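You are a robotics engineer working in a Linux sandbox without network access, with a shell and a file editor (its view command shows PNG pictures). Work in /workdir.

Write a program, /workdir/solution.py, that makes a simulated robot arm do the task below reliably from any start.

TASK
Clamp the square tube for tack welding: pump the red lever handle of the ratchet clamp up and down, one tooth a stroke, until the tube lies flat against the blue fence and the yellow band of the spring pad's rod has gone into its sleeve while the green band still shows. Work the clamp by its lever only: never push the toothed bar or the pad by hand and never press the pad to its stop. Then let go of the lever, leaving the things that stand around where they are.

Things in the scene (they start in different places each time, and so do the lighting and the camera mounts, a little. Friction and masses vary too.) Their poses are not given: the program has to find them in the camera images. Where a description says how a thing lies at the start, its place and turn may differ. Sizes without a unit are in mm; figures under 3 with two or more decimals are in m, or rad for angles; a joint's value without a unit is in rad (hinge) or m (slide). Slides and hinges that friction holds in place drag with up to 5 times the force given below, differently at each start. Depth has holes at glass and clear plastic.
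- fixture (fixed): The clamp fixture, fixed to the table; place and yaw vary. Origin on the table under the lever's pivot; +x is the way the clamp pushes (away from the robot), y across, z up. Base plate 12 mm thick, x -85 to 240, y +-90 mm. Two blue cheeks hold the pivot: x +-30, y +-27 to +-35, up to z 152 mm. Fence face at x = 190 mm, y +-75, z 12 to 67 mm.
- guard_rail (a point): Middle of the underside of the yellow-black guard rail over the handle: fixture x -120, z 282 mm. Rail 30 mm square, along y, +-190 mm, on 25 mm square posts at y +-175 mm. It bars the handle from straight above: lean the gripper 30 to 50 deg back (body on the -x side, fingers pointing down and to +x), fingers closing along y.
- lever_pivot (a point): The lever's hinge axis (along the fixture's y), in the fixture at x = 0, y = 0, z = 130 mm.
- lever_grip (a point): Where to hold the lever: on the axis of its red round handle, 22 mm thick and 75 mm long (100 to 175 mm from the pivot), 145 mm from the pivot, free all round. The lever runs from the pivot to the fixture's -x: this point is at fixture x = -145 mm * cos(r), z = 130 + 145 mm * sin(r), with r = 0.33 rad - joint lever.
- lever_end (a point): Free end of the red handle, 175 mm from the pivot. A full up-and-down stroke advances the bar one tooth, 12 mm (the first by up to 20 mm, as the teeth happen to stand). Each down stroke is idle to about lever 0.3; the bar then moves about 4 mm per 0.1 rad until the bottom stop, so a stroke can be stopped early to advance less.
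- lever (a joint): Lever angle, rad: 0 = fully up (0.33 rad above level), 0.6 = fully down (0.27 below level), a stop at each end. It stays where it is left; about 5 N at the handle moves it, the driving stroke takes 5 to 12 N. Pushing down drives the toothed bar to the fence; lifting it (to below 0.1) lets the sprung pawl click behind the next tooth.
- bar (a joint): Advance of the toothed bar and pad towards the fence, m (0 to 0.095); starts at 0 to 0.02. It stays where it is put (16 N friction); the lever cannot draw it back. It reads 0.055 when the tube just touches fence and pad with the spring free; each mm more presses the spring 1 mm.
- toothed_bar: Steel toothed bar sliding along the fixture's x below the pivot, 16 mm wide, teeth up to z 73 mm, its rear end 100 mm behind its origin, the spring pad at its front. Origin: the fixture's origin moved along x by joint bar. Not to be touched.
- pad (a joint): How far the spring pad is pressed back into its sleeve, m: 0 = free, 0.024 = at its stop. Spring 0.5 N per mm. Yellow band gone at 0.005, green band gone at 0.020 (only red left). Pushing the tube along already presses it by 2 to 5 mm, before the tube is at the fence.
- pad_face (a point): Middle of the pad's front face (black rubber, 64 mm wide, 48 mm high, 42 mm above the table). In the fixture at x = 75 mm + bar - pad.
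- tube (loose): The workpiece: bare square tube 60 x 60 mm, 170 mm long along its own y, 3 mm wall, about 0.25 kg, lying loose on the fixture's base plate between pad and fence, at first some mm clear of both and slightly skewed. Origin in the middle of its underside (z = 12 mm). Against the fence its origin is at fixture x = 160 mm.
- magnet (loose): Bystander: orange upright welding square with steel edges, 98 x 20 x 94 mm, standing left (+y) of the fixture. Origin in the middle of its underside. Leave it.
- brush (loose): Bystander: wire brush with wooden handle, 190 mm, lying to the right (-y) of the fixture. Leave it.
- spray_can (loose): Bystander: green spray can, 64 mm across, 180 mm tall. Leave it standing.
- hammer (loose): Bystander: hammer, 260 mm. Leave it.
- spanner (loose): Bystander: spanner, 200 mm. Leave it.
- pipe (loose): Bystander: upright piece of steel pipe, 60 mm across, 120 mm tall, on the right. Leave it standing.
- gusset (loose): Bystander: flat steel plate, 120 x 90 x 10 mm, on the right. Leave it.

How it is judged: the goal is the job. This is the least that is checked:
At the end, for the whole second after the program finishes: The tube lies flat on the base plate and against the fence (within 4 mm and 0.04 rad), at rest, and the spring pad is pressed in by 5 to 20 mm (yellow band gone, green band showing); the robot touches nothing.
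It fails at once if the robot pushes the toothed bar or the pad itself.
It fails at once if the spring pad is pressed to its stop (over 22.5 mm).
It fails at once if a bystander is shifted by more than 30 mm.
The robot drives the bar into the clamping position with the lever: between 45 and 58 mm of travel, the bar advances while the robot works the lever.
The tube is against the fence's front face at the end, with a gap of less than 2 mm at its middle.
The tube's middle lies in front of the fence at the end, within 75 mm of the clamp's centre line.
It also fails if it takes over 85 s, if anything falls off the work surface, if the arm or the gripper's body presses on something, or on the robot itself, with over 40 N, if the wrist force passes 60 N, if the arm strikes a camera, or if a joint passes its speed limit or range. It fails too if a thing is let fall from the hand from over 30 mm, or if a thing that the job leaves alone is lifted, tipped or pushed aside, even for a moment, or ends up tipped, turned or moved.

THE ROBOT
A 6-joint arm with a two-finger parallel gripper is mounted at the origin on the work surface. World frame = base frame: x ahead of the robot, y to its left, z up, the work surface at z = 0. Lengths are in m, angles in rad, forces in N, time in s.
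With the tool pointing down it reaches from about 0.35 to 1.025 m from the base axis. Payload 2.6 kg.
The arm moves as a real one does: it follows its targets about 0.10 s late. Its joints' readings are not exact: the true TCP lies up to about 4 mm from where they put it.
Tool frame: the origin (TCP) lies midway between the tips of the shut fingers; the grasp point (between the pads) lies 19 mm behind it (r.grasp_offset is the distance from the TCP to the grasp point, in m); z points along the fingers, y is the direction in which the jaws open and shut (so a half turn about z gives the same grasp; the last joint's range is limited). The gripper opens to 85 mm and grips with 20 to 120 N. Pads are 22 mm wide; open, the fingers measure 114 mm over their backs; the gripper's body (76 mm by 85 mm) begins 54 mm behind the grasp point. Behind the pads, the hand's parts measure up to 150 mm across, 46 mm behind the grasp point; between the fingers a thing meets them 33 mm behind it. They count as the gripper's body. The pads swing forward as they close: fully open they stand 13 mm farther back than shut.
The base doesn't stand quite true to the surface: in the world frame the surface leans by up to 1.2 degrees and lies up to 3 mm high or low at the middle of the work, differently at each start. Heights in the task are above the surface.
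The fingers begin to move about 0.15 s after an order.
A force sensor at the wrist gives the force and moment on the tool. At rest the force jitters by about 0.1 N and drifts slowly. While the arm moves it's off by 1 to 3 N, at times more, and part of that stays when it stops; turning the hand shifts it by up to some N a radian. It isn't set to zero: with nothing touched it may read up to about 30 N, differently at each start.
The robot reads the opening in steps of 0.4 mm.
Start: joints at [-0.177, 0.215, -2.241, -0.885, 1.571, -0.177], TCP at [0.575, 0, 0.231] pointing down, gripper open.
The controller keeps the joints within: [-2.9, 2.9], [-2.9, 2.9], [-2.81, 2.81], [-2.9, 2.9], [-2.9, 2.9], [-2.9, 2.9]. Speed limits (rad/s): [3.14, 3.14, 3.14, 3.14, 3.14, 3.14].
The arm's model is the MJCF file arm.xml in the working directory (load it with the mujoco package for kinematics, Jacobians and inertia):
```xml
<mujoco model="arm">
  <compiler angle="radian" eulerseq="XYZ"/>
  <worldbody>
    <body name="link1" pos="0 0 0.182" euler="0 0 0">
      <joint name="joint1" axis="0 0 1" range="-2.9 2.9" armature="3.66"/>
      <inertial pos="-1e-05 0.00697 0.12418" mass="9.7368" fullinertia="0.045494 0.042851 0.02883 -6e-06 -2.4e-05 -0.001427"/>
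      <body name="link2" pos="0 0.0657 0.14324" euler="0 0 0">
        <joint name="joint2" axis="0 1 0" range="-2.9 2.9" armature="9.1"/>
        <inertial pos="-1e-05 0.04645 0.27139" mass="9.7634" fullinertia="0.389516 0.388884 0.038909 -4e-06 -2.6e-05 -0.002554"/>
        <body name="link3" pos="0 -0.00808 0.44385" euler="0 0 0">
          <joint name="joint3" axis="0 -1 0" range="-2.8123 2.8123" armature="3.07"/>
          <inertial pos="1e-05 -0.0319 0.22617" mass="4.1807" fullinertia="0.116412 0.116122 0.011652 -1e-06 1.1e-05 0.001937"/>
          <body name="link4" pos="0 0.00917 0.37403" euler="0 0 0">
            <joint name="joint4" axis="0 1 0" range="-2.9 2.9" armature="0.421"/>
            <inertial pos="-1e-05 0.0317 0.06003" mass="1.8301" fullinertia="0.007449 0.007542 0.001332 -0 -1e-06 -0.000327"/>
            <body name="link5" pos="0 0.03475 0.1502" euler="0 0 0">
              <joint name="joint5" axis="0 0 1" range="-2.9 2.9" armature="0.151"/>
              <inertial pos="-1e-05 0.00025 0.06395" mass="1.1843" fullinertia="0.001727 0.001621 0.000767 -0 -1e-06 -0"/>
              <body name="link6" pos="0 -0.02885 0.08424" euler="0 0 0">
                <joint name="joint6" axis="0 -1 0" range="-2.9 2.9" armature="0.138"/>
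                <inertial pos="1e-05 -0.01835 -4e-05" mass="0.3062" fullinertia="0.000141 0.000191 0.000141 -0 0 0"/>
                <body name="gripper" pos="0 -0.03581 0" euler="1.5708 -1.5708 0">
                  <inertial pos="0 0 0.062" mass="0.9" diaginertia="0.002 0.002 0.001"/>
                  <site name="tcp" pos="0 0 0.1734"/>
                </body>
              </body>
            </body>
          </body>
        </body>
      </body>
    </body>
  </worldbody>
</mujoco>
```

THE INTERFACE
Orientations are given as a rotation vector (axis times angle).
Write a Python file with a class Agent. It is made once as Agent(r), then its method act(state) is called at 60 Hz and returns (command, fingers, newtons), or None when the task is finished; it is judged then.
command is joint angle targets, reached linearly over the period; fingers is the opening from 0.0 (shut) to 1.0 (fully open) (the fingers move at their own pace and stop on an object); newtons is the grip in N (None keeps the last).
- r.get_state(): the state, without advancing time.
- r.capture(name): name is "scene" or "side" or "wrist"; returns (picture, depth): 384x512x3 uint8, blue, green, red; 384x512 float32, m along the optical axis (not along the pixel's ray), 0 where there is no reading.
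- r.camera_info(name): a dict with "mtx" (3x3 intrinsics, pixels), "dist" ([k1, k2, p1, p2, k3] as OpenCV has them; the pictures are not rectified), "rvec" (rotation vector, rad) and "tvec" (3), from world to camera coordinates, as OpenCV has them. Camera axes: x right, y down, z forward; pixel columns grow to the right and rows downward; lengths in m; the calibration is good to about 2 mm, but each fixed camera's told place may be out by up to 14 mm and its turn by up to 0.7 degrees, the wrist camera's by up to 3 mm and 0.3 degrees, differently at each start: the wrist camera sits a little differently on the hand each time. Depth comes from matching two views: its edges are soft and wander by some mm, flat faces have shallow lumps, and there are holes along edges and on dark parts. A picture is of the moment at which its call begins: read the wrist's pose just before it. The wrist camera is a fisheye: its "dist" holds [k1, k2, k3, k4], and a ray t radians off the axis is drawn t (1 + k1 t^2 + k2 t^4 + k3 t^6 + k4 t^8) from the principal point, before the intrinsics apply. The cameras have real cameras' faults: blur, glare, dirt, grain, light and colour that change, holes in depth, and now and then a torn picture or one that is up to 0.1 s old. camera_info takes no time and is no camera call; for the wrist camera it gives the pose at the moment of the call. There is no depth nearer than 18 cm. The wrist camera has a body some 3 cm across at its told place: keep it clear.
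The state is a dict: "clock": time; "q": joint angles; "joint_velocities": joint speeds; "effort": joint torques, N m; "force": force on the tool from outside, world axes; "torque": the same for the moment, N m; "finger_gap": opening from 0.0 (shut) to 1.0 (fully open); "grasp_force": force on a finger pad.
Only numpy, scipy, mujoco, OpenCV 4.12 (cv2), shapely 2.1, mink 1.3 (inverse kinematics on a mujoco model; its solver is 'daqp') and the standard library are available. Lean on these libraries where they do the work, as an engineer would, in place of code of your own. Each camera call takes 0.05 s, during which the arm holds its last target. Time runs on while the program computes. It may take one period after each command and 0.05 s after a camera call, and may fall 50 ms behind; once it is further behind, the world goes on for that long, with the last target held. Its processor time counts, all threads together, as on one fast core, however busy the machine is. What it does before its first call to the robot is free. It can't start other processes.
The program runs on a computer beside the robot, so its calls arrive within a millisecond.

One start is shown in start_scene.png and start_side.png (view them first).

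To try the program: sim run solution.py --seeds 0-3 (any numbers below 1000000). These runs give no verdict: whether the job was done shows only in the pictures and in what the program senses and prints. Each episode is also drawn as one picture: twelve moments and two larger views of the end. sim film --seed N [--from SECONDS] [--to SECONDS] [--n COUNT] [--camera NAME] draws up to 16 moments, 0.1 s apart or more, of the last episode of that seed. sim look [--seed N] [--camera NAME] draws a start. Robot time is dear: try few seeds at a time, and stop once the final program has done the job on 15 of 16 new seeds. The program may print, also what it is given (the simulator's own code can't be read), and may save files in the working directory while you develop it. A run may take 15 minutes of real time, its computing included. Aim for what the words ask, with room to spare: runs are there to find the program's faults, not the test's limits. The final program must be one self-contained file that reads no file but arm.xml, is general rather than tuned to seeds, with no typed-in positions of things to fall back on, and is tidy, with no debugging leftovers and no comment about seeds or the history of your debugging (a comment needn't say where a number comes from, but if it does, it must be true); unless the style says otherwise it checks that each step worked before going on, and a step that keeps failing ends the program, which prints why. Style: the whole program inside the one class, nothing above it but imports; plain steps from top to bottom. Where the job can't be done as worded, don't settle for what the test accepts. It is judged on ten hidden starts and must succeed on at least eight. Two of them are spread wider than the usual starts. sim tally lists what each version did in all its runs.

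View /workdir/start_scene.png

View /workdir/start_side.png

```bash
cd /workdir; ls -la; sim --help; cat arm.xml | head -5; nproc; python -V
```

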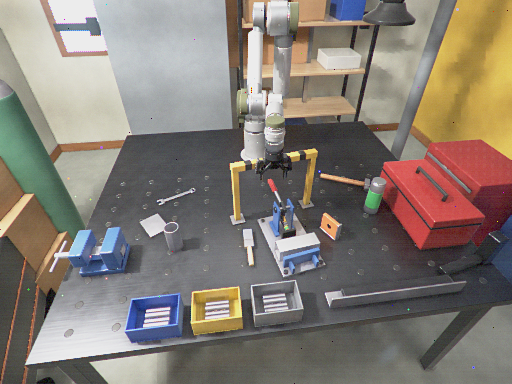

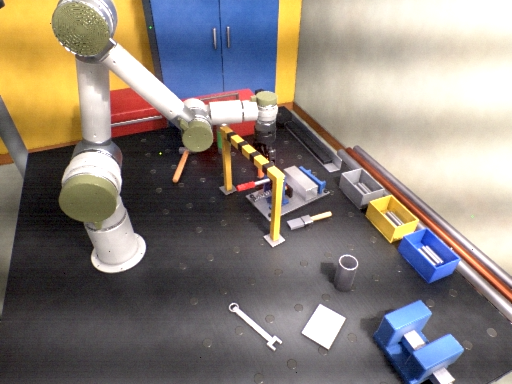

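```text
total 668
drwxr-xr-x  3 agent agent   4096 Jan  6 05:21 .
drwxr-xr-x 23 root  root    4096 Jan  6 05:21 ..
-rw-r--r--  1 agent agent   2092 Jan  1  1970 arm.xml
drwxr-xr-x  2 agent agent   4096 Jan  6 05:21 pics
-rw-r--r--  1 agent agent 345471 Jan  1  1970 start_scene.png
-rw-r--r--  1 agent agent 317030 Jan  1  1970 start_side.png
usage: sim [-h] {run,look,film,tally} ...

positional arguments:
  {run,look,film,tally}

options:
  -h, --help            show this help message and exit
<mujoco model="arm">
  <compiler angle="radian" eulerseq="XYZ"/>
  <worldbody>
    <body name="link1" pos="0 0 0.182" euler="0 0 0">
      <joint name="joint1" axis="0 0 1" range="-2.9 2.9" armature="3.66"/>
4
Python 3.13.15
```

```bash
cd /workdir; sim run --help; sim look --help; sim film --help; sim tally; ls pics; sim look --seed 0 --camera wrist; sim look --seed 1
```

```text
usage: sim run [-h] [--seeds SEEDS] [--film] program

positional arguments:
  program

options:
  -h, --help     show this help message and exit
  --seeds SEEDS
  --film
usage: sim look [-h] [--seed SEED] [--camera CAMERA]

options:
  -h, --help       show this help message and exit
  --seed SEED
  --camera CAMERA
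usage: sim film [-h] [--seed SEED] [--from START] [--to STOP] [--n N]
                [--camera CAMERA]

options:
  -h, --help       show this help message and exit
  --seed SEED
  --from START
  --to STOP
  --n N
  --camera CAMERA
no runs yet
picture: /workdir/pics/look_1.png
picture: /workdir/pics/look_2.png
```

View /workdir/pics/look_1.png

View /workdir/pics/look_2.png

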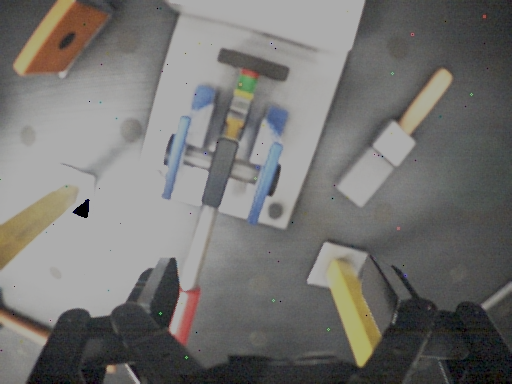

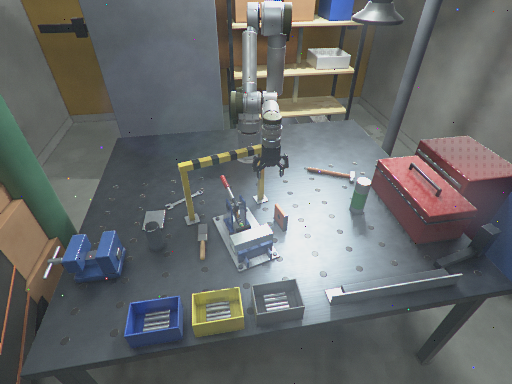

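```bash
cd /workdir; mkdir -p data; cat > probe.py <<'E'
import numpy as np, mujoco, pickle, os, time
from scipy.spatial.transform import Rotation as Rot
class Agent:
    def __init__(s, r):
        s.r=r; s.m=mujoco.MjModel.from_xml_path('arm.xml'); s.d=mujoco.MjData(s.m); s.g=s.run(); s.log=[]
    def fk(s,q):
        s.d.qpos[:]=q; mujoco.mj_kinematics(s.m,s.d); mujoco.mj_comPos(s.m,s.d)
        return s.d.site_xpos[0].copy(), s.d.site_xmat[0].reshape(3,3).copy()
    def ik(s,p,R,q):
        q=q.copy(); J=np.zeros((6,6))
        for i in range(20):
            a,B=s.fk(q); e=np.r_[p-a,Rot.from_matrix(R@B.T).as_rotvec()]
            if np.linalg.norm(e)<1e-6: break
            mujoco.mj_jacSite(s.m,s.d,J[:3],J[3:],0); q+=np.linalg.solve(J,e)
        return q
    def snap(s,names):
        for n in names:
            st=s.r.get_state(); i=s.r.camera_info(n); im,d=s.r.capture(n); s.log.append((n,st,i,im,d))
    def run(s):
        q=np.array(s.r.get_state()['q']); p,R=s.fk(q); print(p,R,s.r.grasp_offset, s.r.get_state())
        s.snap(['scene','side','wrist'])
        for t in np.linspace(0,1,60):
            q=s.ik(p+np.array([0,0,.17])*t*t*(3-2*t),R,q); yield q,1.,None
        for t in range(20): yield q,1.,None
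        s.snap(['scene','side','wrist'])
        k=len(os.listdir('data')); pickle.dump(s.log,open(f'data/p{k}_{os.getpid()}.pk','wb')); print(k)
    def act(s,st): return next(s.g,None)
E
sim run probe.py --seeds 0-5; ls data
```

```text
seed 0: ran (2.93 s)
  peaks (forces smoothed over 0.04 s; joint_speed as a share of its limit): {'wrist_N': 1.85, 'joint_speed': 0.26}
  printed:
    [0.57093692 0.00082982 0.22754264] [[ 9.99948679e-01  1.31976110e-04 -1.01302513e-02]
     [ 1.50929430e-04 -9.99998240e-01  1.87022082e-03]
     [-1.01299866e-02 -1.87165379e-03 -9.99946939e-01]] 0.0187 {'clock': 0.0, 'q': array([-0.1773678 ,  0.21502575, -2.24668646, -0.88061505,  1.57084622,
           -0.1775132 ]), 'joint_velocities': array([ 4.10397400e-04, -1.29303828e-04, -1.89056333e-03,  9.70080580e-04,
           -3.08466072e-04,  8.81639462e-05]), 'effort': array([-3.96256277e-01, -5.65555891e+01,  2.17570527e+01, -6.52161224e+00,
           -2.33861257e-02,  1.30239139e-02]), 'force': array([  4.55339261,   8.56252923, -14.33017371]), 'torque': array([ 0.15965369, -0.12772276, -0.02494705]), 'grasp_force': 0.0, 'finger_gap': 1.0011475409836064}
    1
seed 1: ran (2.93 s)
  peaks (forces smoothed over 0.04 s; joint_speed as a share of its limit): {'wrist_N': 1.84, 'joint_speed': 0.26}
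  printed:
    [0.57089277 0.0007873  0.22750173] [[ 9.99947815e-01  4.34495490e-05 -1.02159798e-02]
     [ 6.23363046e-05 -9.99998290e-01  1.84843521e-03]
     [-1.02158821e-02 -1.84897557e-03 -9.99946107e-01]] 0.0187 {'clock': 0.0, 'q': array([-0.17744035,  0.21503217, -2.24677197, -0.88062643,  1.57080889,
           -0.17749701]), 'joint_velocities': array([-0.00027901,  0.00048671, -0.00117862,  0.00024183,  0.00043761,
            0.0008809 ]), 'effort': array([-3.36241191e-01, -5.60117134e+01,  2.20608119e+01, -6.51006608e+00,
            3.02251515e-02,  3.04122049e-02]), 'force': array([ 1.22286117, -8.29772854, -3.69886665]), 'torque': array([-0.02162429,  0.05646156, -0.12447769]), 'grasp_force': 0.0, 'finger_gap': 1.0011475409836064}
    0
seed 2: ran (2.93 s)
  peaks (forces smoothed over 0.04 s; joint_speed as a share of its limit): {'wrist_N': 1.84, 'joint_speed': 0.26}
  printed:
    [0.57094216 0.00084782 0.2275444 ] [[ 9.99948694e-01  1.42379257e-04 -1.01285910e-02]
     [ 1.61363278e-04 -9.99998232e-01  1.87350778e-03]
     [-1.01283063e-02 -1.87504604e-03 -9.99946949e-01]] 0.0187 {'clock': 0.0, 'q': array([-0.17733625,  0.21503129, -2.24667222, -0.88060741,  1.57085007,
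           -0.17749209]), 'joint_velocities': array([-0.00042683, -0.00018389, -0.00033187, -0.00057909,  0.00032783,
           -0.00074831]), 'effort': array([-4.58880370e-01, -5.67661989e+01,  2.16850402e+01, -6.52265187e+00,
           -2.43661413e-02, -2.35732456e-02]), 'force': array([ -0.34213594,  -3.05110538, -12.33364686]), 'torque': array([ 0.21285353, -0.01666889, -0.00090284]), 'grasp_force': 0.0, 'finger_gap': 1.0011475409836064}
    3
seed 3: ran (2.93 s)
  peaks (forces smoothed over 0.04 s; joint_speed as a share of its limit): {'wrist_N': 3.56, 'joint_speed': 0.26}
  printed:
    [0.57067318 0.00088699 0.22456194] [[ 9.99885754e-01  1.11472449e-04 -1.51150771e-02]
     [ 1.53733929e-04 -9.99996083e-01  2.79484871e-03]
     [-1.51147063e-02 -2.79685312e-03 -9.99881855e-01]] 0.0187 {'clock': 0.0, 'q': array([-0.17736346,  0.22081747, -2.24623604, -0.88088616,  1.57087689,
           -0.1775004 ]), 'joint_velocities': array([-1.93280707e-03,  9.66258972e-03, -9.80142935e-03,  9.78823477e-03,
            6.09988736e-05, -6.13472771e-04]), 'effort': array([-1.68819013e-02, -3.54373625e+01,  2.11730106e+01, -6.46351475e+00,
           -2.79429159e-03, -4.76444031e-03]), 'force': array([4.08255044, 0.08079193, 0.57112634]), 'torque': array([-0.0046529 , -0.05659578,  0.0109389 ]), 'grasp_force': 0.0, 'finger_gap': 1.0011475409836064}
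    2
seed 4: ran (2.93 s)
  peaks (forces smoothed over 0.04 s; joint_speed as a share of its limit): {'wrist_N': 1.83, 'joint_speed': 0.26}
  printed:
    [0.57090751 0.00076271 0.22751465] [[ 9.99948058e-01  1.01575864e-05 -1.01922149e-02]
     [ 2.89236403e-05 -9.99998305e-01  1.84106879e-03]
     [-1.01921789e-02 -1.84126796e-03 -9.99946363e-01]] 0.0187 {'clock': 0.0, 'q': array([-0.17747735,  0.21503265, -2.24674073, -0.88062036,  1.57080545,
           -0.17750063]), 'joint_velocities': array([-3.37045619e-04,  4.35567628e-04, -1.02163935e-03,  6.67810640e-04,
           -4.81525958e-04,  8.30711644e-05]), 'effort': array([-1.80014871e-01, -5.62861732e+01,  2.19283761e+01, -6.50337565e+00,
           -2.38132328e-02, -1.78981748e-02]), 'force': array([-10.27078917,  -0.94745608,  -3.0559305 ]), 'torque': array([-0.00676651,  0.27933941, -0.05411409]), 'grasp_force': 0.0, 'finger_gap': 1.0011475409836064}
    5
seed 5: ran (2.93 s)
  peaks (forces smoothed over 0.04 s; joint_speed as a share of its limit): {'wrist_N': 1.84, 'joint_speed': 0.26}
  printed:
    [0.57093124 0.00087624 0.22753734] [[ 9.99948603e-01  1.97787596e-04 -1.01366943e-02]
     [ 2.16967508e-04 -9.99998188e-01  1.89106214e-03]
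     [-1.01363019e-02 -1.89316428e-03 -9.99946834e-01]] 0.0187 {'clock': 0.0, 'q': array([-0.17729678,  0.21502488, -2.24670035, -0.88061805,  1.57086633,
           -0.17750822]), 'joint_velocities': array([ 2.17099313e-04,  1.17412418e-03, -1.42798338e-03, -7.25379710e-04,
            4.79267612e-05, -5.92370696e-05]), 'effort': array([-6.25878873e-01, -5.66646507e+01,  2.17366950e+01, -6.49543433e+00,
           -5.90108206e-02,  1.51414416e-02]), 'force': array([  1.88072585, -10.04262576,  -1.9920829 ]), 'torque': array([-0.68578166, -0.16665939,  0.18621785]), 'grasp_force': 0.0, 'finger_gap': 1.0011475409836064}
    4
seed 0 drawn, picture: /workdir/pics/film_6_0.png
seed 1 drawn, picture: /workdir/pics/film_6_1.png
seed 2 drawn, picture: /workdir/pics/film_6_2.png
seed 3 drawn, picture: /workdir/pics/film_6_3.png
seed 4 drawn, picture: /workdir/pics/film_6_4.png
seed 5 drawn, picture: /workdir/pics/film_6_5.png
6 run
p0_1029.pk
p1_1028.pk
p2_1035.pk
p3_1032.pk
p4_2323.pk
p5_2320.pk
```

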